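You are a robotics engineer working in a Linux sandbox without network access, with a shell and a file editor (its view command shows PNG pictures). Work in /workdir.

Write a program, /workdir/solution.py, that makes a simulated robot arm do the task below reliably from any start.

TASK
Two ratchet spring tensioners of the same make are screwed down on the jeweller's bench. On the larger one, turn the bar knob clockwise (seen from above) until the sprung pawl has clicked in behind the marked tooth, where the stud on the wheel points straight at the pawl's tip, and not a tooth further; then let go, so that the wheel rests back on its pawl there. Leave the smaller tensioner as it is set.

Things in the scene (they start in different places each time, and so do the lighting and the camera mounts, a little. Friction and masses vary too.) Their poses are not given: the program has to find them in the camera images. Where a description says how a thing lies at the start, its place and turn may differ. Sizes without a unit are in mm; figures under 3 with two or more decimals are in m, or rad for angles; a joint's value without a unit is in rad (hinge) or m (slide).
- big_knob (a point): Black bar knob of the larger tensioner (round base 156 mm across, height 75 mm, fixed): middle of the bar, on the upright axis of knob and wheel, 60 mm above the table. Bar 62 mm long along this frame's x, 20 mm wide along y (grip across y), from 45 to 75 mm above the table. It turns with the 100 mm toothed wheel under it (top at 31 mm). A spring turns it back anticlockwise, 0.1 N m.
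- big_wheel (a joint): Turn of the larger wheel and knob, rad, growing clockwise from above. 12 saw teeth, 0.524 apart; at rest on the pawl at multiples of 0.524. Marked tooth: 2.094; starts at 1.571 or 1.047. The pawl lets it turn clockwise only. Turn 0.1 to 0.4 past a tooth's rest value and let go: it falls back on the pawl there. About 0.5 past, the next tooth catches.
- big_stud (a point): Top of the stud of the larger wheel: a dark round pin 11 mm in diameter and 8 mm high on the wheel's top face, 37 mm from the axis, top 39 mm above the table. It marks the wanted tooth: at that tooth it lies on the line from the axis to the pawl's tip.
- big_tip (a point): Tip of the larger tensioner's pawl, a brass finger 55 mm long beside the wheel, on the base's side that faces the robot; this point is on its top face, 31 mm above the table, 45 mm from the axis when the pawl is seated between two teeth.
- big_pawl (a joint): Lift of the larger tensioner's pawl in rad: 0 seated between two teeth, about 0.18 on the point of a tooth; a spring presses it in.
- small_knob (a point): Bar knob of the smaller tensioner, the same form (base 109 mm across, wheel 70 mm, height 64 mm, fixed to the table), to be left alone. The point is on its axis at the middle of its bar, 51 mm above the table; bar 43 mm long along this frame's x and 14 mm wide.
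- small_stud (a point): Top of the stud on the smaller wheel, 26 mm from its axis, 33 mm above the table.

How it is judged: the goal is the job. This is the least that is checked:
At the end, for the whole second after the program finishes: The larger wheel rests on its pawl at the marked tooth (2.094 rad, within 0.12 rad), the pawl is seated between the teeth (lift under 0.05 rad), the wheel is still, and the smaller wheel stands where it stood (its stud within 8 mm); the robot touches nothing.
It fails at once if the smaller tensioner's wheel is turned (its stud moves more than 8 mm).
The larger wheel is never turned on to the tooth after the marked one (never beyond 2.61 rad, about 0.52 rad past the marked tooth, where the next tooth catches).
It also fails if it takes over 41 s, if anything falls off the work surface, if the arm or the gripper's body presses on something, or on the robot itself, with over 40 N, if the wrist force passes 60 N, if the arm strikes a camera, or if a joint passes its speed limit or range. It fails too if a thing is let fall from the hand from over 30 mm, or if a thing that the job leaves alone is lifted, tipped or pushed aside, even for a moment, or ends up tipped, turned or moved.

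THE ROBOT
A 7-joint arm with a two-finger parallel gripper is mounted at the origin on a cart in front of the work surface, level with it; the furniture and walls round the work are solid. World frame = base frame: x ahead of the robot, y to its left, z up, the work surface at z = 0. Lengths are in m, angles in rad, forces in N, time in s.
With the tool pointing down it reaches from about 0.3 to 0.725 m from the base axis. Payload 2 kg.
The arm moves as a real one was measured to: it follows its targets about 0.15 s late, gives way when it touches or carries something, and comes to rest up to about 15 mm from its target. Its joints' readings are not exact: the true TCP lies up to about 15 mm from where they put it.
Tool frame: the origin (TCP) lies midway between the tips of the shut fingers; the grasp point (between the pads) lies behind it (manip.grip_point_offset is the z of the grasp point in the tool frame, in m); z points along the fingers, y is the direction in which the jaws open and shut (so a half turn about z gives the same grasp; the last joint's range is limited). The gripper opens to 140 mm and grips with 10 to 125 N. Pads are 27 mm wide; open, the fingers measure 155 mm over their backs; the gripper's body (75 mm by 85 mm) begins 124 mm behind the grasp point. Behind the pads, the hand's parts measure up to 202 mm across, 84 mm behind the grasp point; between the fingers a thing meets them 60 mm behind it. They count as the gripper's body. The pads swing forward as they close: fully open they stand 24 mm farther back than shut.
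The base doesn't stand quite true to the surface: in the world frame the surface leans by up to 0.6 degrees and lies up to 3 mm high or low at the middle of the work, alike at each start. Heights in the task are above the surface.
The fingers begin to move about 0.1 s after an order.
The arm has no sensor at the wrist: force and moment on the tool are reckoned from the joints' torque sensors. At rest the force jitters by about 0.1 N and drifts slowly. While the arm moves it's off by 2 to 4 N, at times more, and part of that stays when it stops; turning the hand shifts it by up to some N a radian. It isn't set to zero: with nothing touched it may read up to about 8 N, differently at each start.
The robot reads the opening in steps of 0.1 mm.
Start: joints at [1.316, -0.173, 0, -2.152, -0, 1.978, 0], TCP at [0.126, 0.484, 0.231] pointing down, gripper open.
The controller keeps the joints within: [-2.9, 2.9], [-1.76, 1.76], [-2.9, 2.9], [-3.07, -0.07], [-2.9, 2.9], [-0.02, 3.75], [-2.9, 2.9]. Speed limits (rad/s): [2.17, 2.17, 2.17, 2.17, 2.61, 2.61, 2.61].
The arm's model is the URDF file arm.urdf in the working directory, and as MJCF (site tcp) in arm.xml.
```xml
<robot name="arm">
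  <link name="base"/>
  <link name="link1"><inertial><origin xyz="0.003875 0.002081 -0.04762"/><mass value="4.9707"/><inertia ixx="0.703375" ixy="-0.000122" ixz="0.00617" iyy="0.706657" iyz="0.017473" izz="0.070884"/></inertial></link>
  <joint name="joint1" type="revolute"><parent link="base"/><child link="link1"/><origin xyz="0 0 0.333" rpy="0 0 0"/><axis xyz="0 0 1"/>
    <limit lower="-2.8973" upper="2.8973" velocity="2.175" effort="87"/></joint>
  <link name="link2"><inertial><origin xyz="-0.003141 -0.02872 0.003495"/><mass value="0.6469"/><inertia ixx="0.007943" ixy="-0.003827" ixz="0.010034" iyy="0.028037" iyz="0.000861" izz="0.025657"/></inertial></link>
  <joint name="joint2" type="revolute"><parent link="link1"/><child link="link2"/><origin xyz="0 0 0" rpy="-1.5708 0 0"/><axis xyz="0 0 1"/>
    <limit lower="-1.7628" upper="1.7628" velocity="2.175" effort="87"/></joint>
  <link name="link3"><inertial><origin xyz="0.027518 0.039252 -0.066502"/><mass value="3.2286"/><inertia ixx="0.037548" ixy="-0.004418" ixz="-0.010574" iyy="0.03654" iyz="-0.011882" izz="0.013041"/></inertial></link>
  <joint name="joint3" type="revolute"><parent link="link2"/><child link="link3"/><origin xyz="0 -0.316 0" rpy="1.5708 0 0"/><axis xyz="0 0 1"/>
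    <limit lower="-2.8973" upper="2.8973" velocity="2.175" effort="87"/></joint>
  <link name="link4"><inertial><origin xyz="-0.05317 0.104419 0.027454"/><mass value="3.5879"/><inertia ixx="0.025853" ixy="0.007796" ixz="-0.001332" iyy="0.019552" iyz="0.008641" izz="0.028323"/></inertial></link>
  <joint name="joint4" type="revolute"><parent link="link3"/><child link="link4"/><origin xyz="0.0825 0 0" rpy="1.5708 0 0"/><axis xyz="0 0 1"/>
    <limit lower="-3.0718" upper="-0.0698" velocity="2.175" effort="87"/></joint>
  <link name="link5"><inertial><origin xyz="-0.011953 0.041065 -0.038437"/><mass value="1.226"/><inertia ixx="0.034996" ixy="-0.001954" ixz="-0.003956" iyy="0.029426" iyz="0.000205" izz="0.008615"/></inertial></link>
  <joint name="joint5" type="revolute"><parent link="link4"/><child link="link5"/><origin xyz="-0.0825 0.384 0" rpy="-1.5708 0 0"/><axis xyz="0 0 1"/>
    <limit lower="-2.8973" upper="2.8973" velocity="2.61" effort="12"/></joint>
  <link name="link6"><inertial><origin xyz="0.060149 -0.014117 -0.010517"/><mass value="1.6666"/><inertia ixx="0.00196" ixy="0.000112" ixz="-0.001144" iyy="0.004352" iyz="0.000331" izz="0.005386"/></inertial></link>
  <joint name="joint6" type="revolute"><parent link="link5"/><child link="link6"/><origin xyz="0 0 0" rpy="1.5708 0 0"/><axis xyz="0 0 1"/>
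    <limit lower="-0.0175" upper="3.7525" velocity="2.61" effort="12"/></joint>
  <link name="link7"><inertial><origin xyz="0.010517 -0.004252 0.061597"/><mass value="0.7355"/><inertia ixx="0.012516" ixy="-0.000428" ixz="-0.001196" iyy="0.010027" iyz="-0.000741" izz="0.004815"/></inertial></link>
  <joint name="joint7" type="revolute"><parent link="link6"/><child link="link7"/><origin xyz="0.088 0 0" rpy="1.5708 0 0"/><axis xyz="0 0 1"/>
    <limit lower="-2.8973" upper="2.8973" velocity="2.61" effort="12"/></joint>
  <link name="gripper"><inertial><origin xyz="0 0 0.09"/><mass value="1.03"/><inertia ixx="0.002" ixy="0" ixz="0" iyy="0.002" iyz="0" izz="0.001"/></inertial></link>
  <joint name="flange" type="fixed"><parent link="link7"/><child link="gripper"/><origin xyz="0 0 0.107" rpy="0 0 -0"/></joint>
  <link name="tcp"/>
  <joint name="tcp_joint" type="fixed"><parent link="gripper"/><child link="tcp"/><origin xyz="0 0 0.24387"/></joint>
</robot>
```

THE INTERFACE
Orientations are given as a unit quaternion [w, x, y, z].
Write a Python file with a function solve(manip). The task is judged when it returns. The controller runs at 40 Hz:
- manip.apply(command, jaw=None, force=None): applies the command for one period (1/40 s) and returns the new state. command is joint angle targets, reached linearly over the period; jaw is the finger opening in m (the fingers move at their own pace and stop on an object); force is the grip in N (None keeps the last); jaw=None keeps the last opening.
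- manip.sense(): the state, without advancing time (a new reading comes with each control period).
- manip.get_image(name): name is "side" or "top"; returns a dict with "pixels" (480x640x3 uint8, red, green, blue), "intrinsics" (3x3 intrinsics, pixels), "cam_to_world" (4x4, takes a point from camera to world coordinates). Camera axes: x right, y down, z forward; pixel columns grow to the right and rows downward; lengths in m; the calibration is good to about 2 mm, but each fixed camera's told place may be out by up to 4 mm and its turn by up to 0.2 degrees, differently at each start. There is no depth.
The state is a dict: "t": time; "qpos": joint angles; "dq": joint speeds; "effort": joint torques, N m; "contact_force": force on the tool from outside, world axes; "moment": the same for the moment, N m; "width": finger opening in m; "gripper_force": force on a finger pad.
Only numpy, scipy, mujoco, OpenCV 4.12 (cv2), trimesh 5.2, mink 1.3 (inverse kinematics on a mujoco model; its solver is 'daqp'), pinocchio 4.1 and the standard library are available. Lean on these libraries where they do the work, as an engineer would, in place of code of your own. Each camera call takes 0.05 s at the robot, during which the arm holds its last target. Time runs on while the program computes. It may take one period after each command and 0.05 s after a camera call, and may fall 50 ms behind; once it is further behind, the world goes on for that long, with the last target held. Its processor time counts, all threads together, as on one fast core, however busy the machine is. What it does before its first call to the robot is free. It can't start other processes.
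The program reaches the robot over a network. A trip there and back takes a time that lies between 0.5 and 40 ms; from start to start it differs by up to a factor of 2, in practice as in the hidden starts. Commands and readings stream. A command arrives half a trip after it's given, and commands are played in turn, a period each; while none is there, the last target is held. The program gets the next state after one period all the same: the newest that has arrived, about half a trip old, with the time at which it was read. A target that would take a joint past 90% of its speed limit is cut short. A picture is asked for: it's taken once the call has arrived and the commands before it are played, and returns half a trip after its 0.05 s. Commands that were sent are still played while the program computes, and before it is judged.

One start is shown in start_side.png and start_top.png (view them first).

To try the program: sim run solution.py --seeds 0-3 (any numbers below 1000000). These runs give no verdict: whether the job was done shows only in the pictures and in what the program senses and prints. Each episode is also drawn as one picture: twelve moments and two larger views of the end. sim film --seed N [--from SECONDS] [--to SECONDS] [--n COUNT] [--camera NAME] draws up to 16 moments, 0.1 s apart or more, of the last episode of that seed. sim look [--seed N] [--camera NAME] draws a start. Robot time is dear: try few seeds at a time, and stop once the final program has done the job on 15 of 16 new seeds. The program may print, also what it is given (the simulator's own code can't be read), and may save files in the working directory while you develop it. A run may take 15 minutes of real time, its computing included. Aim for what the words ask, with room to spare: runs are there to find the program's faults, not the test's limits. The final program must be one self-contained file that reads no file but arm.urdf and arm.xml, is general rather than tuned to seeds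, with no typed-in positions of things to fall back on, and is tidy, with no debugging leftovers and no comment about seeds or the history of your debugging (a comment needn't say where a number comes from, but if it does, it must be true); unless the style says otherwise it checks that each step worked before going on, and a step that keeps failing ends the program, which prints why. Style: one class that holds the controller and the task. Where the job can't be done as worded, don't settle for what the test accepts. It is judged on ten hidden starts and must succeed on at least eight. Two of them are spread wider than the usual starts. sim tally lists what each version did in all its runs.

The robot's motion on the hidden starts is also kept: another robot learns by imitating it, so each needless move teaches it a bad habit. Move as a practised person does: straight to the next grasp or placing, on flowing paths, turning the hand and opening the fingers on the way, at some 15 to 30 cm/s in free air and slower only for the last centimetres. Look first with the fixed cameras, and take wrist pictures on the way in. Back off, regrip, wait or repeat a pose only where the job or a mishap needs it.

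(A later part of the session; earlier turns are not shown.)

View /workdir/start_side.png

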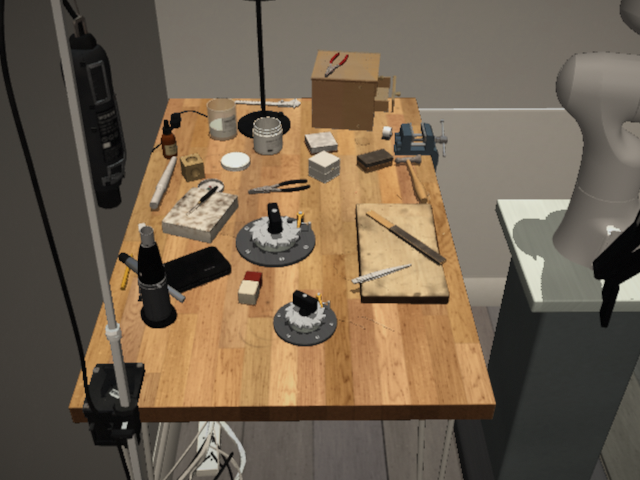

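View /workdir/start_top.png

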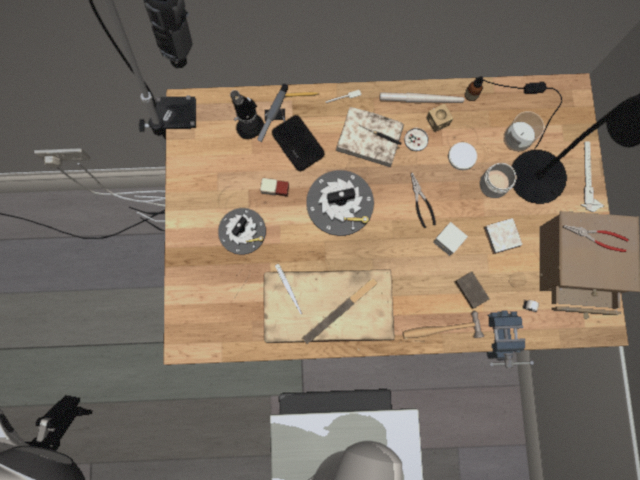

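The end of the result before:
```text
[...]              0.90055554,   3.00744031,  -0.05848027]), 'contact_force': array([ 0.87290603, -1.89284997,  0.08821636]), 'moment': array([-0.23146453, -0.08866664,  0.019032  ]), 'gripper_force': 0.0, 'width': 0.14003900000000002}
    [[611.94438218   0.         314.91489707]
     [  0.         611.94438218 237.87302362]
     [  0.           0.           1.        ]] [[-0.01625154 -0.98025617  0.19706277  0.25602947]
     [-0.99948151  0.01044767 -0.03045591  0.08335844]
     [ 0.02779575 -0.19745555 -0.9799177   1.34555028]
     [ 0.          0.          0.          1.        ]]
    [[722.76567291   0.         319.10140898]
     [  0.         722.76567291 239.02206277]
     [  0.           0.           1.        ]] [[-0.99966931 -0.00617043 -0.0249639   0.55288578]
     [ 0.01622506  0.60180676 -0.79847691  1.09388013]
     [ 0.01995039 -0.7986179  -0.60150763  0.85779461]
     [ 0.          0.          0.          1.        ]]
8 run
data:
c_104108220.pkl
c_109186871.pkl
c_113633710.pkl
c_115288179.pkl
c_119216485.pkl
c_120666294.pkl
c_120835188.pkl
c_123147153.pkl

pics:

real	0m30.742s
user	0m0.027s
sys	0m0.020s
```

```bash
cd /workdir; i=0; for s in 123147153 119216485 120835188 120666294 115288179 113633710 109186871 104108220; do mv data/c_$s.pkl data/s$i.pkl; i=$((i+1)); done
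python -c "
import cv2,pickle,numpy as np
D=[pickle.load(open(f'data/s{i}.pkl','rb')) for i in range(8)]
T=[d['top']['pixels'][50:380,140:640,::-1] for d in D]
cv2.imwrite('/tmp/a.png',np.vstack([np.hstack(T[i:i+3] if i<6 else T[6:]+[T[0]*0]) for i in (0,3,6)]))
T=[d['side']['pixels'][70:430,60:560,::-1] for d in D]
cv2.imwrite('/tmp/b.png',np.vstack([np.hstack(T[i:i+3] if i<6 else T[6:]+[T[0]*0]) for i in (0,3,6)]))
"
```

View /tmp/a.png

View /tmp/b.png

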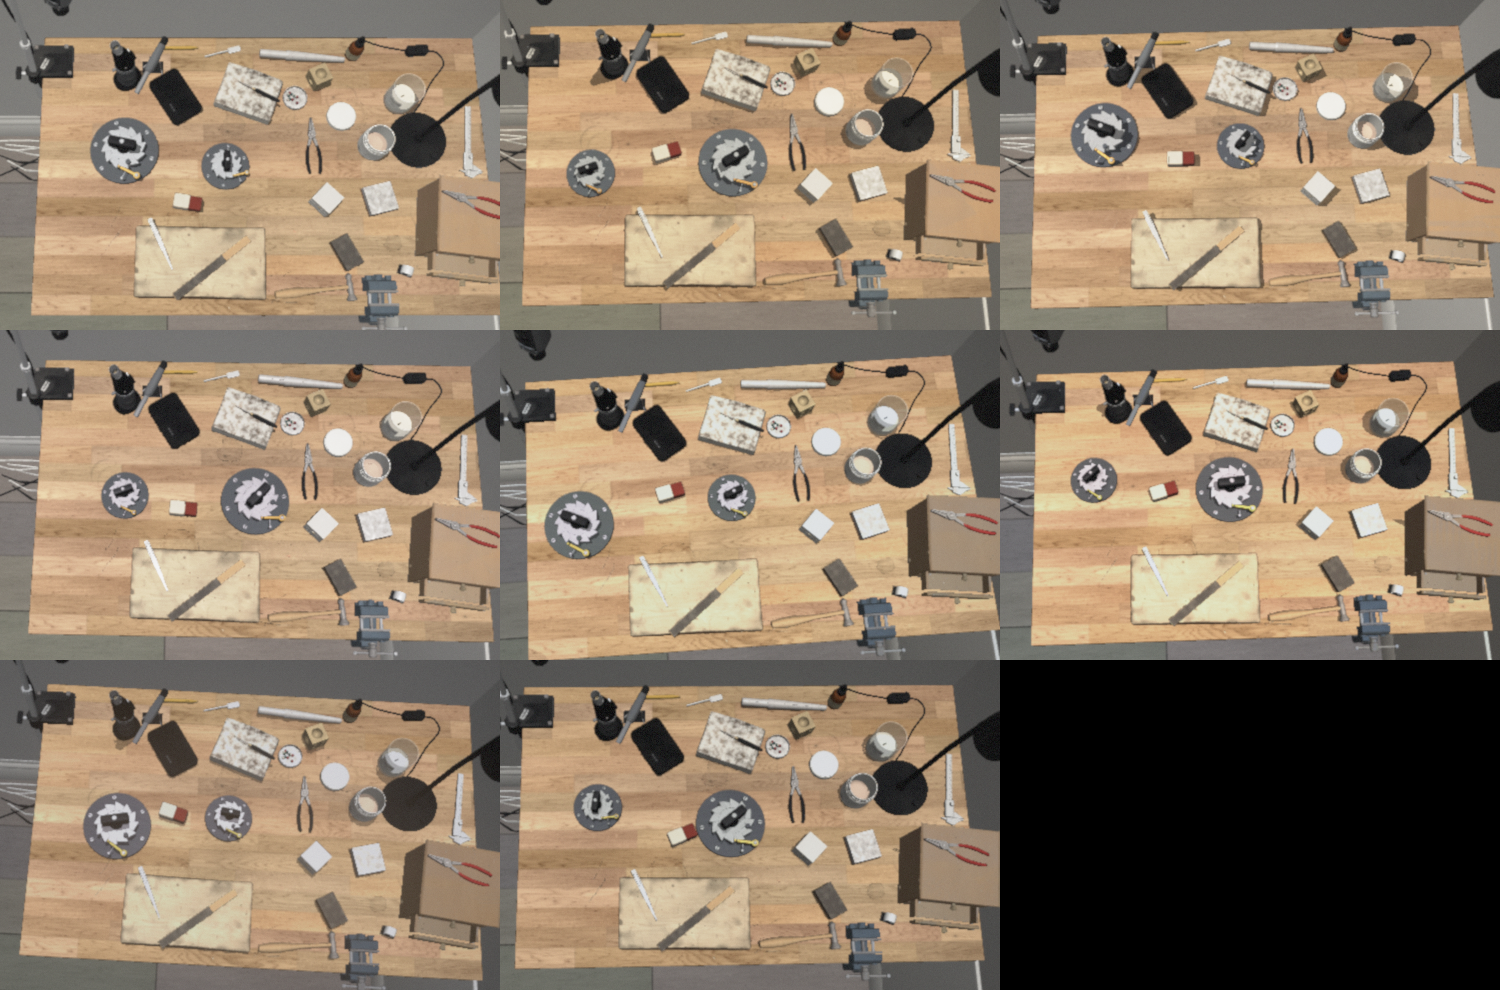

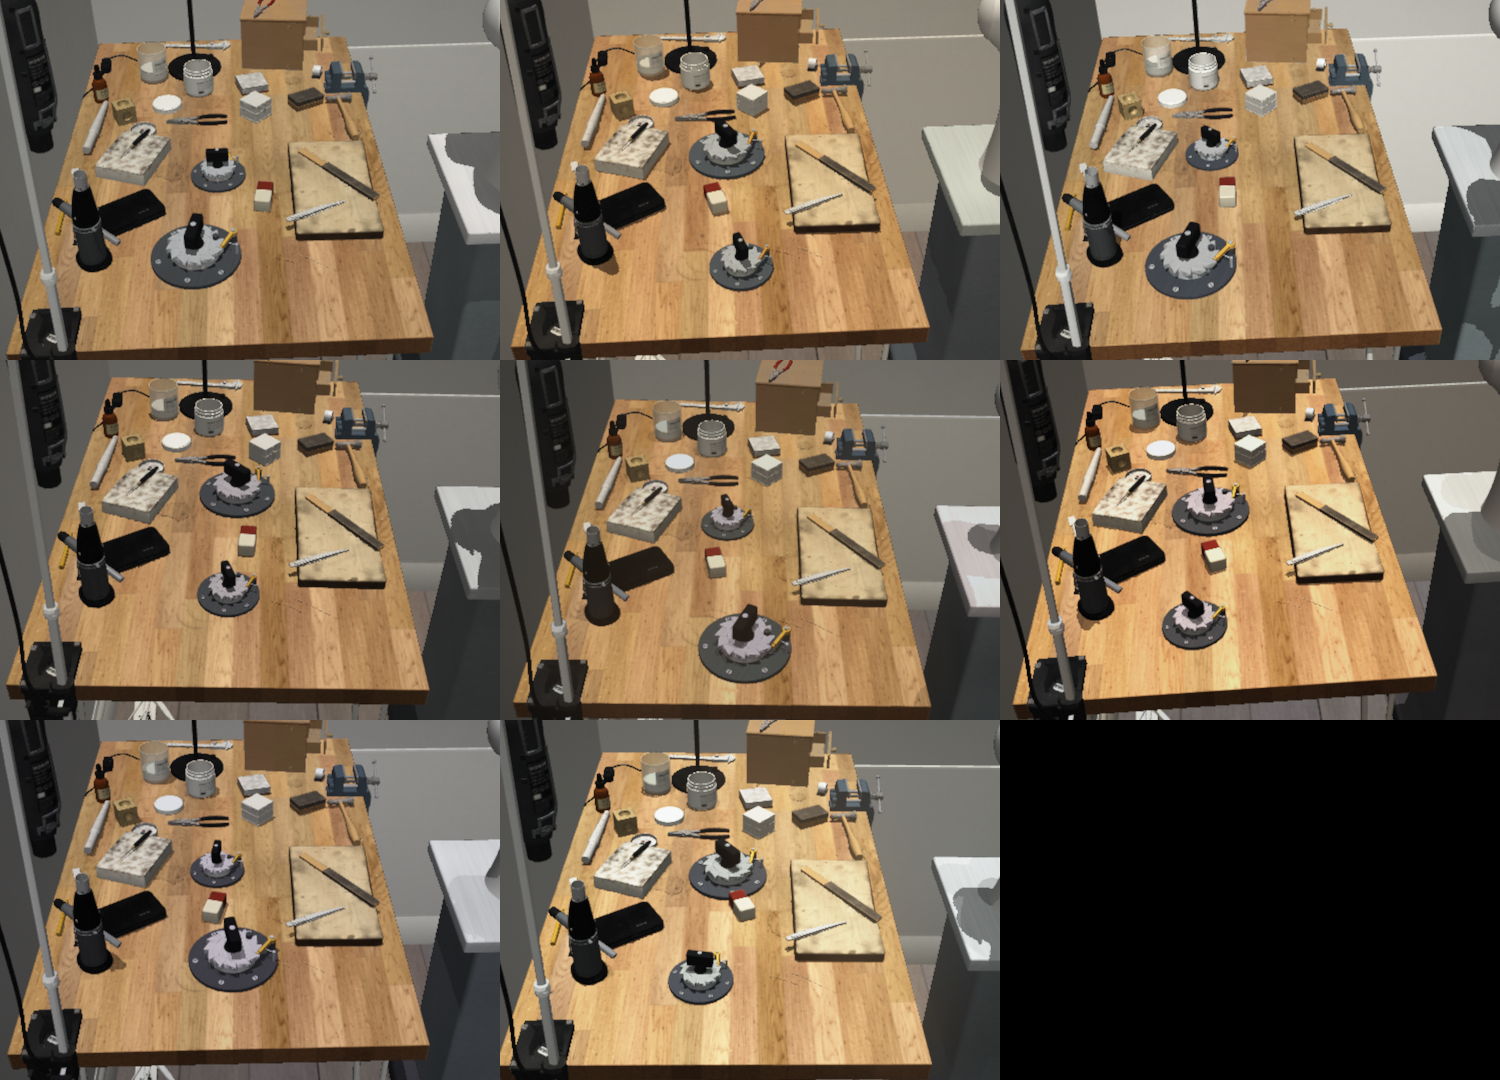

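```bash
cd /workdir; cat > v.py <<'E'
import cv2,pickle,numpy as np
def proj(im,P):
    T=im['cam_to_world'];c=(P-T[:3,3])@T[:3,:3];u=c@im['intrinsics'].T;return u[...,:2]/u[...,2:]
def rect(im,c,z,half,res):
    n=int(round(half/res));g=np.arange(-n,n+1)*res
    X,Y=np.meshgrid(c[0]-g,c[1]-g,indexing='ij')
    uv=proj(im,np.stack([X,Y,0*X+z],-1)).astype('f4')
    return cv2.remap(im['pixels'],uv[...,0],uv[...,1],cv2.INTER_CUBIC),X,Y
def find(im):
    res=.003
    I,X,Y=rect(im,(.55,.1),.015,.45,res);I=I.astype('f4')
    V=I.mean(2);S=(I[...,0]-I[...,2])/(V+20)
    g=np.arange(-31,32)*res;R=np.hypot(*np.meshgrid(g,g))
    def ring(A,a,b):
        k=((R>=a)&(R<=b)).astype('f4');return cv2.filter2D(A,-1,k/k.sum())
    L=np.log(V+20)
    sc=np.minimum(ring(S,.082,.09)-ring(S,.058,.074),ring(L,.028,.042)-ring(L,.056,.074))
    i=np.unravel_index(sc.argmax(),sc.shape);m=sc.copy();m[np.hypot(X-X[i],Y-Y[i])<.06]=-1
    return np.array([X[i],Y[i]]),sc[i],m.max()
if __name__=='__main__':
    A=[];B=[]
    for i in range(8):
        d=pickle.load(open(f'data/s{i}.pkl','rb'));c,s,s2=find(d['top']);print(c,s,s2)
        A.append(rect(d['top'],c,.031,.09,.0004)[0]);B.append(rect(d['side'],c,.031,.09,.0004)[0])
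    cv2.imwrite('/tmp/a.png',np.vstack([np.hstack(A[:4]),np.hstack(B[:4]),np.hstack(A[4:]),np.hstack(B[4:])])[...,::-1])
E
python v.py
```

View /tmp/a.png

```text
[0.64  0.193] 0.34607315 0.13033485
[ 0.58  -0.074] 0.28622532 0.15599874
[0.667 0.229] 0.3466859 0.14997625
[ 0.571 -0.113] 0.4034475 0.14085834
[0.556 0.271] 0.3852496 0.15721893
[ 0.607 -0.065] 0.39825886 0.1649704
[0.571 0.193] 0.3583082 0.15529314
[ 0.583 -0.083] 0.4017229 0.15886784
```

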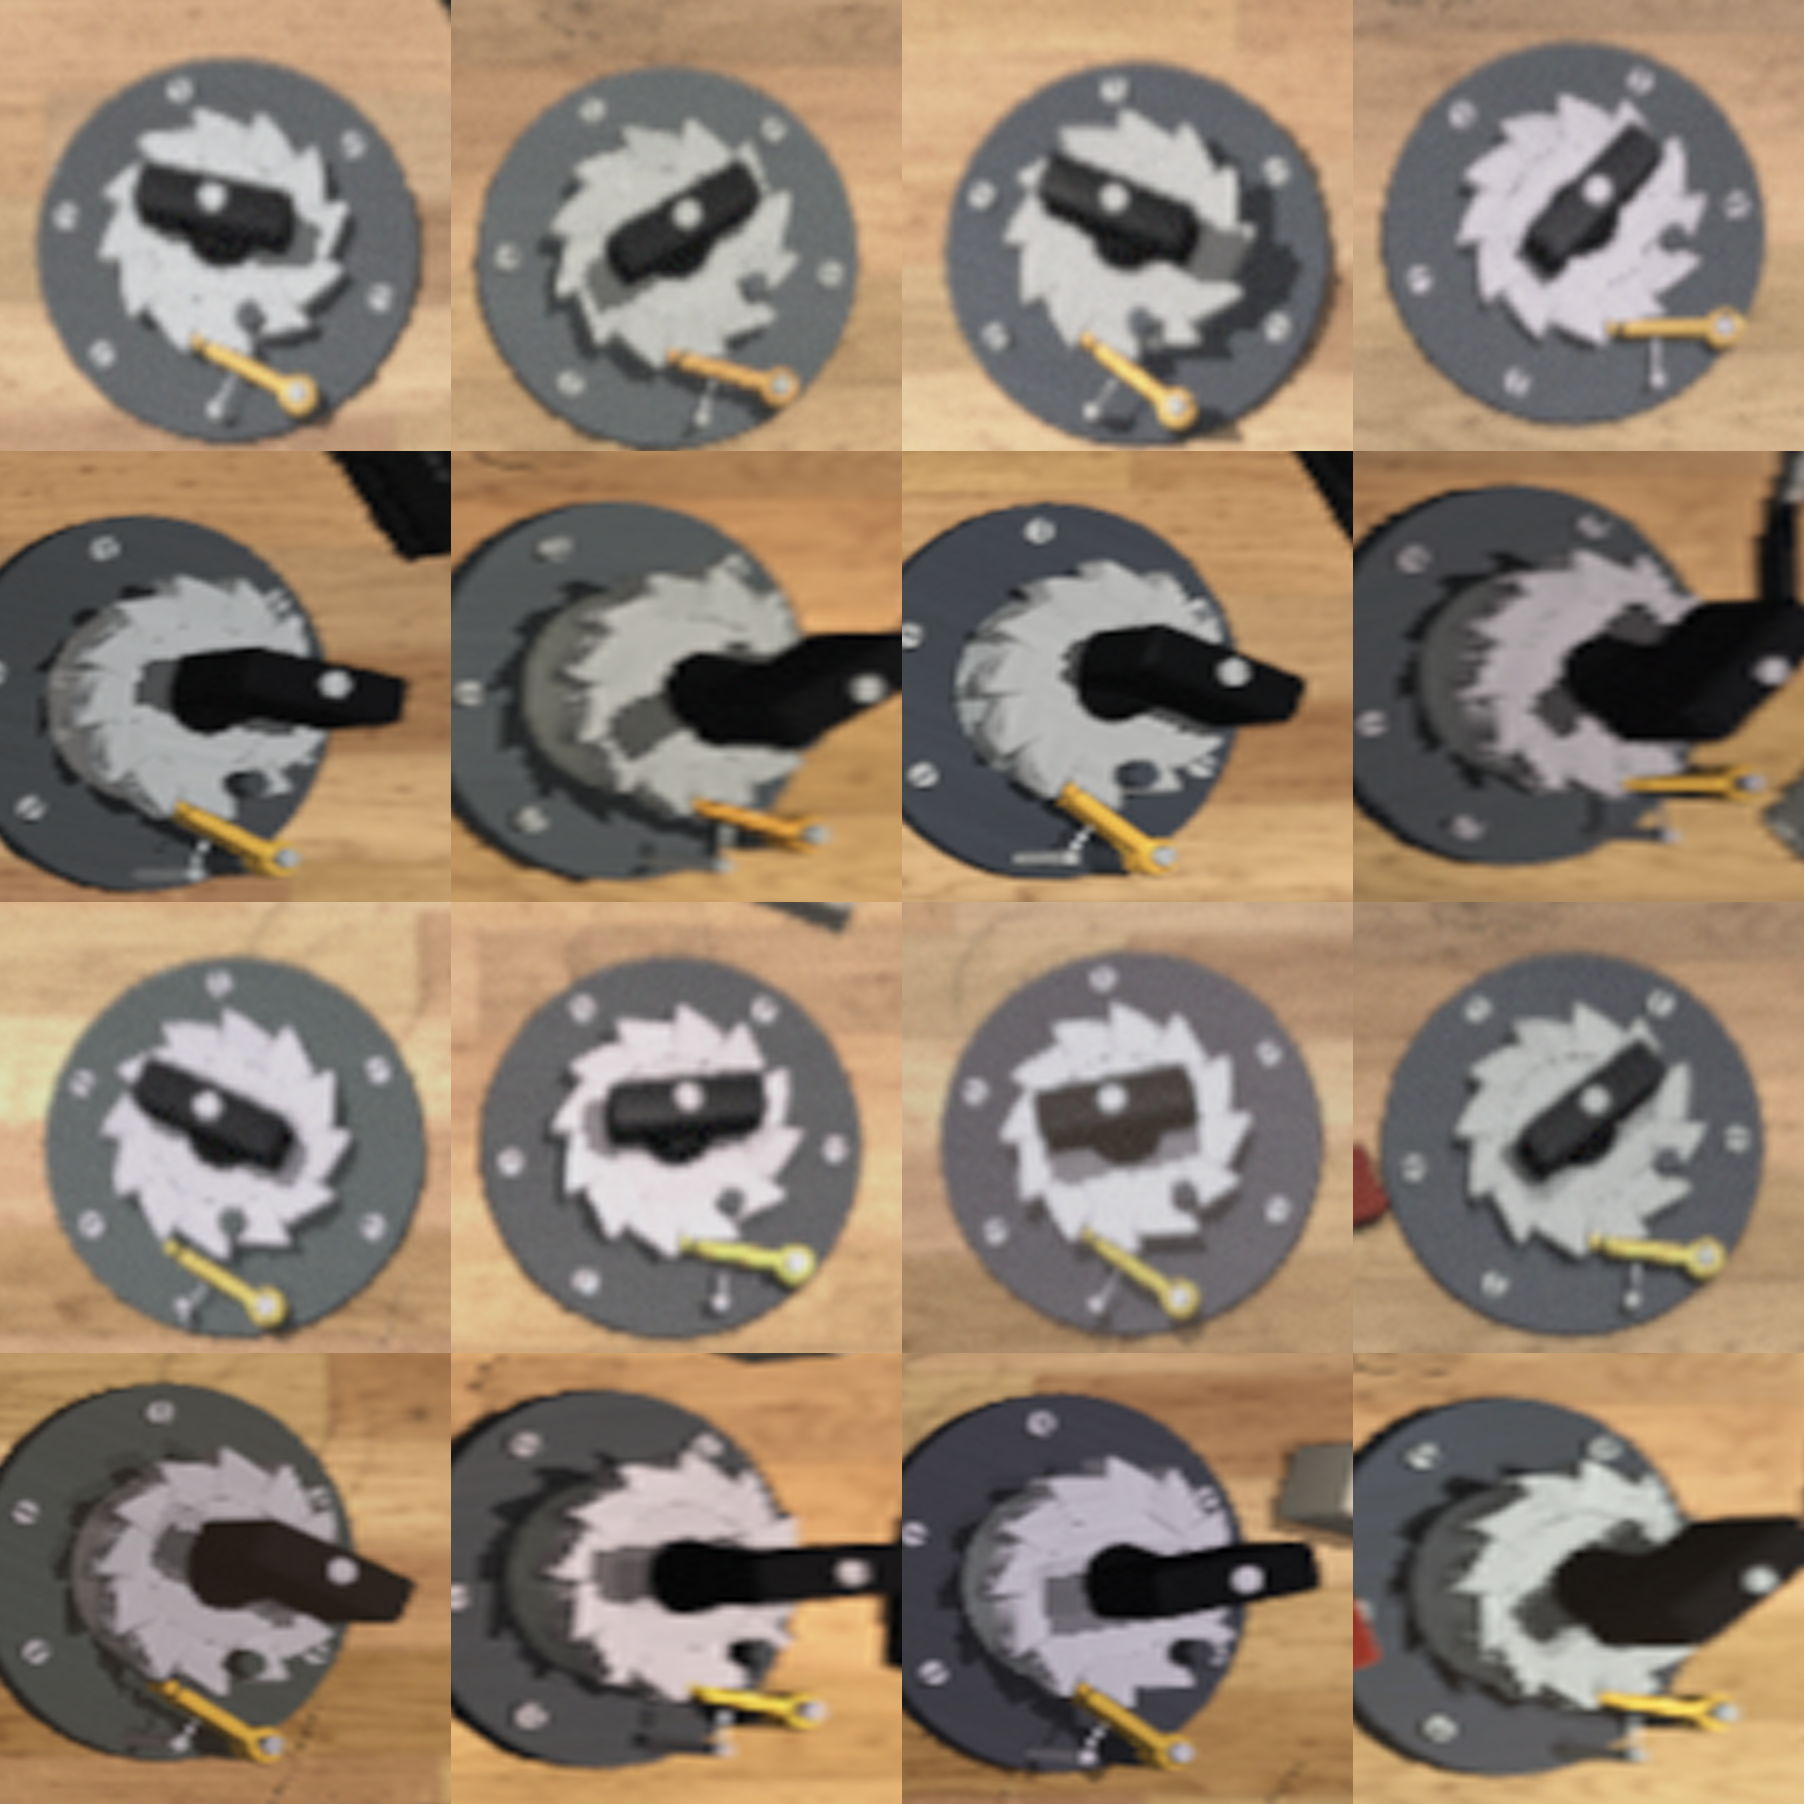

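```bash
cd /workdir; cat > solution.py <<'E'
"""Wind the larger ratchet tensioner on to its marked tooth and let it rest there.

The fixed cameras give the knob's axis, the bar's heading and the number of teeth between
the stud and the pawl's tip. The hand grips the bar, turns it half a tooth past the mark
while yielding to side forces, lets go and lifts off; a last picture checks the result.
Headings and bearings are in rad, anticlockwise from the world's x axis, seen from above.
"""
from collections import deque

import cv2
import mink
import mujoco
import numpy as np
from scipy.interpolate import BPoly

DT = 1 / 40

# The larger tensioner (m, rad).
TOOTH = 2 * np.pi / 12
WHEEL_TOP = 0.031
BAR_LENGTH, BAR_WIDTH, BAR_BOTTOM, BAR_TOP = 0.062, 0.020, 0.045, 0.075
STUD_RADIUS, STUD_TOP = 0.037, 0.039
TIP_RADIUS = 0.045
PIVOT_RADIUS, PIVOT_BEARING = 0.072, 0.65  # the pawl's pivot; bearing counted from its tip

# The motion.
GRIP_HEIGHT = 0.053  # of the fingertips
CLEAR_HEIGHT = 0.150
JAW_OPEN = 0.075
GRIP_FORCE = 25.0
OVERTURN = 0.25  # past the marked tooth, midway between the click and the next tooth
FREE_SPEED, LANDING_SPEED, ACCELERATION = 0.28, 0.06, 0.6
TURN_SPEED = 0.7
WRIST_RANGE = 2.75
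LAG_PERIODS = 7  # from a command to the reading that shows it
TRACK_GAIN, TRACK_LIMIT = 2.5, 0.03
YIELD_GAIN, YIELD_DEADBAND = 0.004, 2.5
BUMP_FORCE, ABORT_FORCE = 14.0, 40.0
ATTEMPTS = 3


class StepFailed(Exception):
    """A step did not work, and the job cannot go on."""


def wrap(angle, period=2 * np.pi):
    return (angle + period / 2) % period - period / 2


def ease(s):
    s = np.clip(s, 0.0, 1.0)
    return s * s * (3 - 2 * s)


def polar(centre, radius, bearing, z):
    """World points at the given radii, bearings and heights round an upright axis."""
    x, y = centre[0] + radius * np.cos(bearing), centre[1] + radius * np.sin(bearing)
    return np.stack(np.broadcast_arrays(x, y, z), -1)


def grid(centre, half, step, z):
    """A level square grid of world points."""
    ticks = np.arange(-round(half / step), round(half / step) + 1) * step
    x, y = np.meshgrid(centre[0] + ticks, centre[1] + ticks, indexing="ij")
    return np.stack([x, y, np.full_like(x, z)], -1)


def ring_mean(values, step, inner, outer):
    """At every cell of a grid, the mean of the values on a ring round it."""
    radius = np.linalg.norm(grid((0, 0), outer, step, 0.0), axis=-1)
    kernel = ((radius >= inner) & (radius <= outer)).astype(np.float32)
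    return cv2.filter2D(values, -1, kernel / kernel.sum())


def project(view, points):
    pose = view["cam_to_world"]
    rays = (points - pose[:3, 3]) @ pose[:3, :3] @ view["intrinsics"].T
    return rays[..., :2] / rays[..., 2:]


def colours(view, points):
    """The picture's colours at a two-dimensional array of world points."""
    pixels = project(view, points).astype(np.float32)
    return cv2.remap(view["pixels"].astype(np.float32), pixels, None, cv2.INTER_LINEAR,
                     borderMode=cv2.BORDER_REPLICATE)


def lightness(view, points):
    return np.log(colours(view, points).mean(-1) + 20)


class TensionerWinder:
    """Finds the larger tensioner, and drives the arm to wind it."""

    def __init__(self, manip):
        self.manip = manip
        model = mujoco.MjModel.from_xml_path("arm.xml")
        self.planned = mink.Configuration(model)
        self.measured = mink.Configuration(model)
        self.hand_task = mink.FrameTask("tcp", "site", position_cost=1.0, orientation_cost=1.0)
        self.posture_task = mink.PostureTask(model, cost=[0, 0, 0.05, 0, 0, 0, 0])
        self.limits = [mink.ConfigurationLimit(model)]

        self.state = manip.sense()
        self.planned.update(self.state["qpos"])
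        self.posture_task.set_target(self.state["qpos"])
        self.position, self.heading = self.hand_pose()  # where the hand is meant to be
        self.trim = np.zeros(3)  # added to the position to take up the arm's tracking error
        self.trail = deque([self.position] * LAG_PERIODS, maxlen=LAG_PERIODS)
        self.jaw = self.state["width"]
        self.forces = deque([self.state["contact_force"]], maxlen=4)
        self.force_zero = self.forces[0]

    # ------------------------------------------------------------------ seeing

    @staticmethod
    def find_base(top):
        """Rough centre of the larger tensioner: a light wheel on a grey disc on the wood."""
        step = 0.003
        points = grid((0.55, 0.0), 0.5, step, 0.015)
        rgb = colours(top, points)
        level = rgb.mean(-1) + 20
        warmth, light = (rgb[..., 0] - rgb[..., 2]) / level, np.log(level)
        score = np.minimum(
            ring_mean(warmth, step, 0.082, 0.090) - ring_mean(warmth, step, 0.058, 0.074),
            ring_mean(light, step, 0.028, 0.042) - ring_mean(light, step, 0.056, 0.074))
        if score.max() < 0.18:
            raise StepFailed("the larger tensioner is not to be seen")
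        return points[np.unravel_index(score.argmax(), score.shape)][:2]

    @staticmethod
    def find_axis(view, near, reach):
        """The knob's axis as one camera places it: the light screw head on the black bar."""
        step = 0.0005
        points = grid(near, reach + 0.01, step, BAR_TOP + 0.001)
        light = lightness(view, points)
        score = ring_mean(light, step, 0, 0.004) - ring_mean(light, step, 0.0065, 0.009)
        score[np.linalg.norm(points[..., :2] - near, axis=-1) > reach] = 0
        if score.max() < 0.4:
            raise StepFailed("the screw head on the knob is not to be seen")
        return points[score > 0.85 * score.max()].mean(0)[:2]

    @staticmethod
    def find_bar(view, axis):
        """Heading of the bar: the one whose outline best covers the dark pixels."""
        step, half = 0.0005, 0.055
        points = grid(axis, half, step, BAR_TOP)
        light = lightness(view, points)
        black, white = np.percentile(light, [5, 90])
        darkness = np.clip(((0.65 * black + 0.35 * white) - light) / (white - black), -0.2, 0.2)
        eye = view["cam_to_world"][:3, 3]
        corner = np.arctan2(BAR_WIDTH, BAR_LENGTH)
        bearings = np.array([corner, -corner, np.pi + corner, np.pi - corner])
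        heights = np.array([[BAR_BOTTOM], [BAR_TOP]])
        headings = np.radians(np.arange(180))
        scores = []
        for heading in headings:
            corners = polar(axis, np.hypot(BAR_LENGTH, BAR_WIDTH) / 2, heading + bearings, heights)
            rays = corners.reshape(-1, 3) - eye
            seen = eye + rays * (BAR_TOP - eye[2]) / rays[:, 2:]
            cells = np.round(16 * (seen[:, 1::-1] - axis[::-1] + half) / step).astype(np.int32)
            outline = cv2.fillConvexPoly(np.zeros(light.shape, np.uint8), cv2.convexHull(cells),
                                         1, shift=4)
            scores.append(darkness[outline > 0].sum())
        best = np.array(scores) > max(scores) - 0.05 * np.ptp(scores)
        return np.angle(np.exp(2j * headings[best]).sum()) / 2

    @staticmethod
    def find_pawl(top, axis):
        """Bearing of the pawl's tip: where a line from tip to pivot lies on brass."""
        bearings = np.radians(np.arange(360))[:, None]
        tips = polar(axis, TIP_RADIUS, bearings, WHEEL_TOP)
        pivots = polar(axis, PIVOT_RADIUS, bearings + PIVOT_BEARING, WHEEL_TOP)
        rgb = colours(top, tips + np.linspace(0.05, 0.8, 20)[:, None] * (pivots - tips))
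        brass = (rgb[..., :2].mean(-1) - rgb[..., 2]).mean(1)
        brass -= np.median(brass)
        if brass.max() < 25:
            raise StepFailed("the pawl is not to be seen")
        return np.angle(np.exp(1j * bearings[brass > 0.7 * brass.max()]).sum())

    @staticmethod
    def stud_scores(view, axis, bearings):
        """How much darker than the wheel on both sides of it a stud at each bearing would be."""
        trials = (bearings[:, None] + np.linspace(-0.1, 0.1, 9)).reshape(-1, 1)
        def patch(radius, turn, z):
            return lightness(view, polar(axis, radius + np.array([-0.002, 0, 0.002]),
                                         trials + turn, z)).mean(1)
        stud = patch(STUD_RADIUS, 0.0, STUD_TOP - 0.002)
        beside = [patch(STUD_RADIUS - 0.002, turn, WHEEL_TOP + 0.003) for turn in (-0.33, 0.33)]
        return (np.minimum(*beside) - stud).reshape(len(bearings), -1).max(1)
E
cat > t.py <<'E'
from solution import *
import pickle,time,glob,sys
W=TensionerWinder
for f in sorted(glob.glob('data/s*.pkl')):
    d=pickle.load(open(f,'rb'));t,s=d['top'],d['side'];t0=time.process_time()
    c=W.find_base(t);a=W.find_axis(t,c,.012);b=W.find_axis(s,a,.022)
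    h=W.find_bar(t,a);h2=W.find_bar(s,b);p=W.find_pawl(t,a)
    k=np.arange(-1,4)
    print(f,(1e3*(a-c)).round(1),(1e3*(b-a)).round(1),np.degrees([h,wrap(h2-h,np.pi),p,wrap(h-p,np.pi)]).round(1),W.stud_scores(t,a,p+k*TOOTH).round(2),W.stud_scores(s,b,p+k*TOOTH).round(2),round(time.process_time()-t0,2))
E
python t.py
```

```text
data/s0.pkl [-3.1  2.8] [-5.3  6.5] [ 75.    9.  168.5  86.5] [ 0.04  0.    0.61 -0.25  0.34] [ 0.   -0.02  0.76 -0.45  0.29] 0.44
data/s1.pkl [-7.3  1.3] [ 2.9 -9.5] [-57.  -12.5 179.5 -56.5] [-0.34  0.02  0.01  0.54 -0.15] [-0.34  0.   -0.23  0.04  0.22] 0.46
data/s2.pkl [-4.4 -2. ] [0.5 6.9] [ 64.5  11.5 159.5  85. ] [ 0.03  0.01  0.58 -0.24  0.2 ] [-0.    0.01  0.73 -0.61  0.3 ] 0.33
data/s3.pkl [ 2.7 -0.9] [-1.1 -5.8] [ -43.   -12.  -164.5  -58.5] [-0.03  0.    0.    0.64 -0.25] [-0.05 -0.13  0.11 -0.22  0.04] 0.24
data/s4.pkl [-2.6  1.6] [ 5.2 -0.1] [ 62.5  10.  152.  -89.5] [ 0.04  0.02  0.64 -0.21  0.07] [ 0.01  0.01  0.74 -0.34  0.14] 0.25
data/s5.pkl [-1.8 -2.3] [ 2.9 -3.4] [ -84.    -4.5 -174.5  -89.5] [ 0.01  0.    0.67 -0.09 -0.73] [ 0.   -0.14  1.1  -1.24  1.04] 0.26
data/s6.pkl [-0.7  2.2] [-0.1  1.4] [-79.   -4.5 161.  -60. ] [-0.04  0.03  0.01  0.62 -0.01] [-0.03  0.01 -0.1   1.14  0.01] 0.39
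data/s7.pkl [-1.2 -0.3] [-0.3 -2.6] [ -49.5  -13.  -172.5  -57. ] [-0.06  0.03  0.01  0.64 -0.17] [-0.12  0.01 -1.21 -0.1   0.12] 0.24
```

```bash
cd /workdir; cat > t2.py <<'E'
from solution import *
import pickle,time,glob,sys
W=TensionerWinder
A=[];B=[]
for f in sorted(glob.glob('data/s*.pkl')):
    d=pickle.load(open(f,'rb'));t,s=d['top'],d['side']
    c=W.find_base(t);a=W.find_axis(t,c,.012);b=W.find_axis(s,a,.022)
    h=W.find_bar(t,a);p=W.find_pawl(t,a)
    th=np.radians(np.arange(360))[:,None]
    L=lightness(t,polar(a,np.linspace(.043,.048,6),th,WHEEL_TOP)).mean(1)
    ph=np.angle((L*np.exp(12j*th[:,0])).sum())/12
    print(np.degrees([wrap(h-ph,TOOTH),wrap(p-ph,TOOTH)]).round(1))
    for z,out,ang in((BAR_TOP,A,h),(WHEEL_TOP,B,p)):
        g=grid((0,0),.08,.0004,z);R=np.array([[np.cos(ang),-np.sin(ang)],[np.sin(ang),np.cos(ang)]]);g[...,:2]=g[...,:2]@R.T+a
        I=colours(t,g).astype('u1').copy()
        cv2.circle(I,(200,200),2,(255,0,0),-1)
        if z==BAR_TOP: cv2.rectangle(I,(175,122),(225,278),(255,0,0))
        else:
            cv2.circle(I,(200,312),2,(255,0,0),-1);cv2.circle(I,(int(200+180*np.sin(.65)),int(200+180*np.cos(.65))),2,(255,0,0),-1)
        out.append(I)
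cv2.imwrite('/tmp/a.png',np.vstack([np.hstack(A[:4]),np.hstack(B[:4]),np.hstack(A[4:8]),np.hstack(B[4:8])])[...,::-1])
E
python t2.py
```

View /tmp/a.png

```text
[ 8.7 12.2]
[-14.8  11.7]
[ 7.3 12.3]
[13.  11.5]
[8.4 7.9]
[12.8 12.3]
[11.6 11.6]
[14.7 11.7]
```

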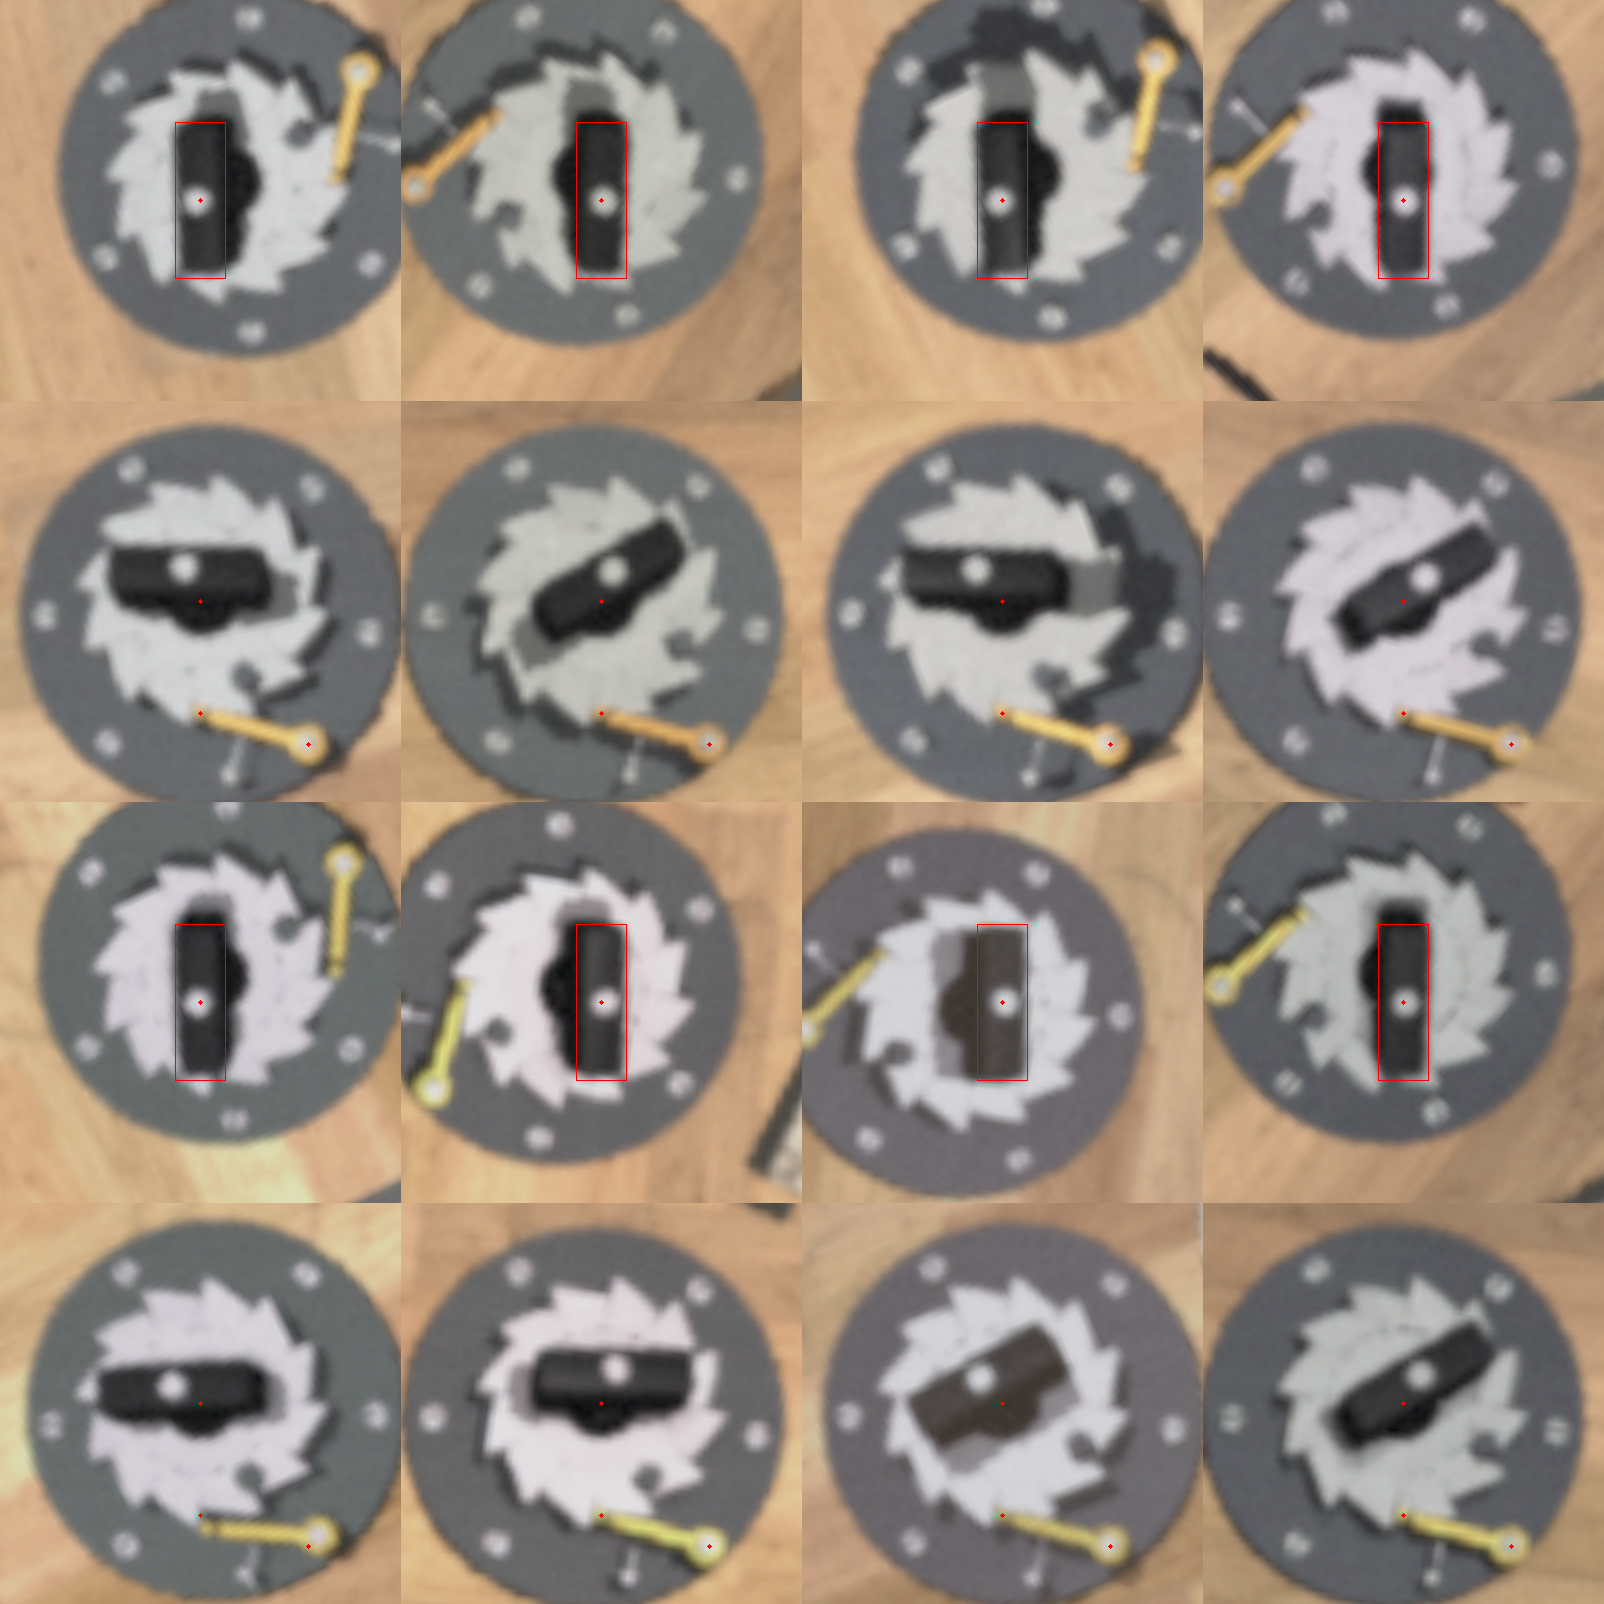

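```bash
cd /workdir; sim film --seed 4 --n 4 --camera top; sim look --seed 4 --camera side; ls pics; python -c "
from v import *
A=[]
for i in (4,6):
  d=pickle.load(open(f'data/s{i}.pkl','rb'));c=find(d['top'])[0]
  for n in ('top','side'):
    u=proj(d[n],np.r_[c,.03]).astype(int);A.append(cv2.resize(d[n]['pixels'][u[1]-45:u[1]+45,u[0]-50:u[0]+50,::-1],None,fx=8,fy=8,interpolation=cv2.INTER_CUBIC))
cv2.imwrite('/tmp/a.png',np.vstack([np.hstack(A[:2]),np.hstack(A[2:])]))"
```

View /tmp/a.png

```text
picture: /workdir/pics/part_0_4.png
picture: /workdir/pics/look_1.png
look_1.png
part_0_4.png
```

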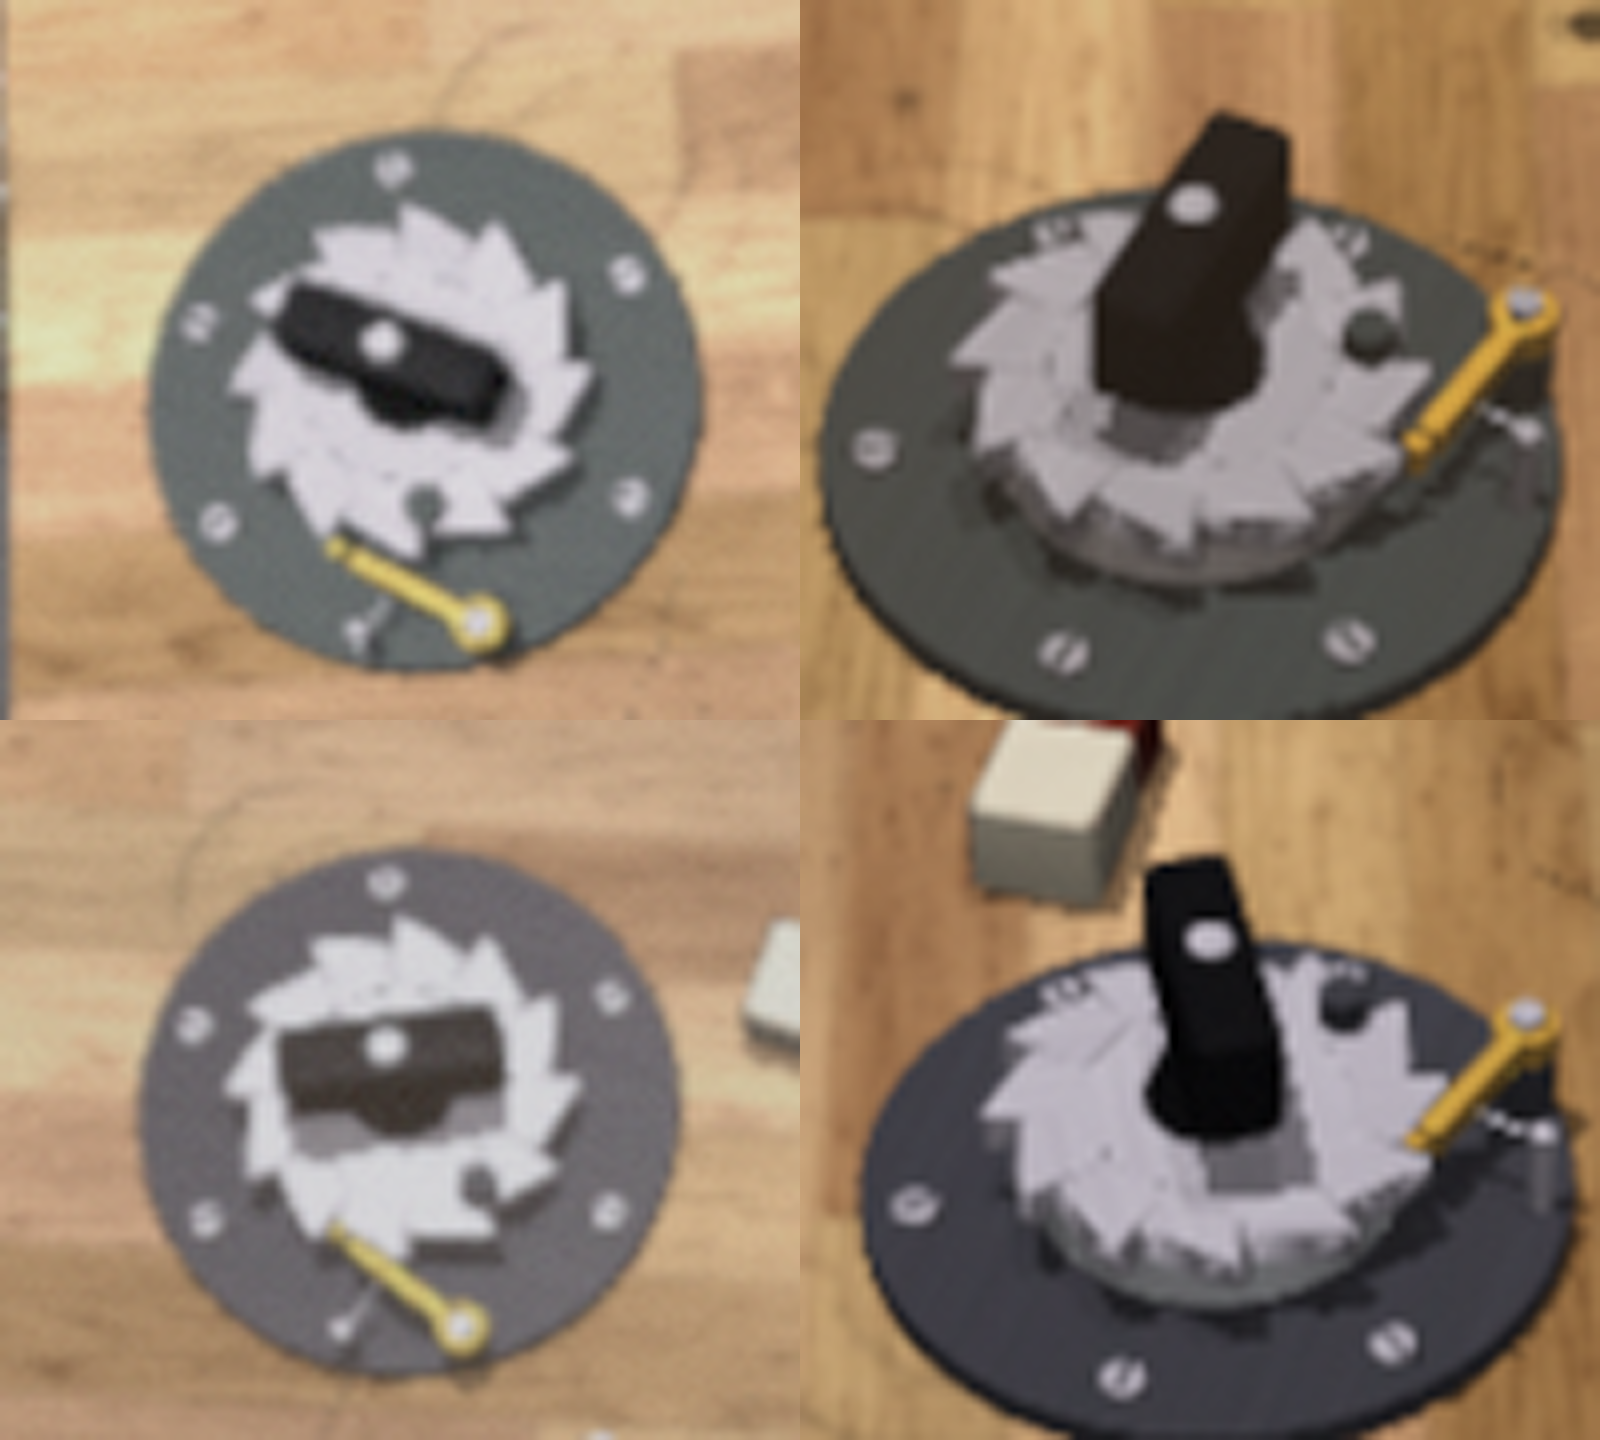

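```bash
cd /workdir; python - <<'E'
s=open('solution.py').read()
a=s.index('    @staticmethod\n    def find_bar');b=s.index('    @staticmethod\n    def stud_scores')
s=s[:a]+'''    @staticmethod
    def find_bar(view, axis):
        """Heading of the bar: the one whose outline best covers the dark pixels off the hub."""
        step, half = 0.0005, 0.05
        light = lightness(view, grid(axis, half, step, BAR_TOP))
        black, white = np.percentile(light, [5, 90])
        darkness = np.clip((0.6 * black + 0.4 * white - light) / (white - black), -0.2, 0.2)
        eye = view["cam_to_world"][:3, 3]

        def outline(radius, bearings, bottom, top):
            rays = polar(axis, radius, bearings, np.array([[bottom], [top]])).reshape(-1, 3) - eye
            seen = eye + rays * (BAR_TOP - eye[2]) / rays[:, 2:]
            cells = np.round(16 * (seen[:, 1::-1] - axis[::-1] + half) / step).astype(np.int32)
            mask = np.zeros(light.shape, np.uint8)
            return cv2.fillConvexPoly(mask, cv2.convexHull(cells), 1, shift=4) > 0

        darkness[outline(HUB_RADIUS + 0.003, np.arange(24) * np.pi / 12, WHEEL_TOP, BAR_BOTTOM)] = 0
        corner = np.arctan2(BAR_WIDTH, BAR_LENGTH)
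        corners = np.array([corner, -corner, np.pi + corner, np.pi - corner])
        reach = np.hypot(BAR_LENGTH, BAR_WIDTH) / 2
        headings = np.radians(np.arange(180))
        scores = np.array([darkness[outline(reach, heading + corners, BAR_BOTTOM, BAR_TOP)].sum()
                           for heading in headings])
        best = scores > scores.max() - 0.15 * np.ptp(scores)
        return np.angle(np.exp(2j * headings[best]).sum()) / 2

    @staticmethod
    def pawl_scores(view, axis, bearings, lifts, span):
        """How brassy the pawl's line is over a span (0 pivot, 1 tip), by bearing and lift."""
        bearings, lifts = bearings[:, None, None], lifts[None, :, None]
        pivot = PIVOT_RADIUS * np.exp(1j * PIVOT_BEARING)
        along = np.linspace(*span, 16)
        line = (pivot + along * (TIP_RADIUS - pivot) * np.exp(1j * lifts)) * np.exp(1j * bearings)
        points = polar(axis, np.abs(line), np.angle(line), WHEEL_TOP)
        rgb = colours(view, points.reshape(-1, len(along), 3))
        brass = (rgb[..., :2].mean(-1) - rgb[..., 2]).mean(1).reshape(line.shape[:2])
        return brass - np.median(brass)

    def find_pawl(self, top, axis):
        """Bearing of the seated pawl's tip, also when the pawl happens to be lifted."""
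        bearings = np.radians(np.arange(90, 270, 0.5))
        brass = self.pawl_scores(top, axis, bearings, np.linspace(-0.1, 0.3, 21), (0.0, 0.95))
        if brass.max() < 25:
            raise StepFailed("the pawl is not to be seen")
        return bearings[np.nonzero(brass > 0.85 * brass.max())[0]].mean()

    def pawl_lift(self, view, axis, tip):
        lifts = np.linspace(-0.2, 0.4, 61)
        brass = self.pawl_scores(view, axis, np.array([tip]), lifts, (0.6, 0.95))[0]
        return lifts[brass > 0.6 * brass.max()].mean()

'''+s[b:]
s=s.replace("STUD_RADIUS, STUD_TOP =","HUB_RADIUS = 0.014\nSTUD_RADIUS, STUD_TOP =")
s=s.replace("DT = 1 / 40\n","cv2.setNumThreads(1)\n\nDT = 1 / 40\n")
open('solution.py','w').write(s)
E
cat > t.py <<'E'
from solution import *
import pickle,time,glob,sys
W=TensionerWinder.__new__(TensionerWinder)
for f in sorted(glob.glob('data/s*.pkl')):
    d=pickle.load(open(f,'rb'));t,s=d['top'],d['side'];t0=time.process_time()
    c=W.find_base(t);a=W.find_axis(t,c,.012);b=W.find_axis(s,a,.022)
    h=W.find_bar(t,a);p=W.find_pawl(t,a);t1=time.process_time()
    th=np.radians(np.arange(360))[:,None]
    L=lightness(t,polar(a,np.linspace(.043,.048,6),th,WHEEL_TOP)).mean(1)
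    ph=np.angle((L*np.exp(12j*th[:,0])).sum())/12
    print(f,np.degrees([h,p,wrap(h-p,np.pi),wrap(h-ph,TOOTH),wrap(p-ph,TOOTH)]).round(1),round(W.pawl_lift(t,a,p),3),round(W.pawl_lift(s,b,p),3),round(t1-t0,2))
E
python t.py
```

```text
data/s0.pkl [ 76.  169.4  86.6   9.7  13.2] 0.01 0.025 0.25
data/s1.pkl [-58.5 179.8 -58.3  13.7  12. ] 0.01 0.055 0.24
data/s2.pkl [ 65.5 159.7  85.8   8.3  12.5] 0.005 0.015 0.22
data/s3.pkl [-43.  196.3 -59.3  13.   12.3] 0.025 0.05 0.22
data/s4.pkl [ 64.5 157.7  86.8  10.4  13.6] 0.125 0.145 0.26
data/s5.pkl [-84.  186.2  89.8  12.8  13. ] 0.025 0.05 0.28
data/s6.pkl [-78.5 162.3 -60.8  12.1  12.9] 0.02 0.06 0.23
data/s7.pkl [-51.  188.1 -59.1  13.2  12.4] 0.02 0.05 0.27
```

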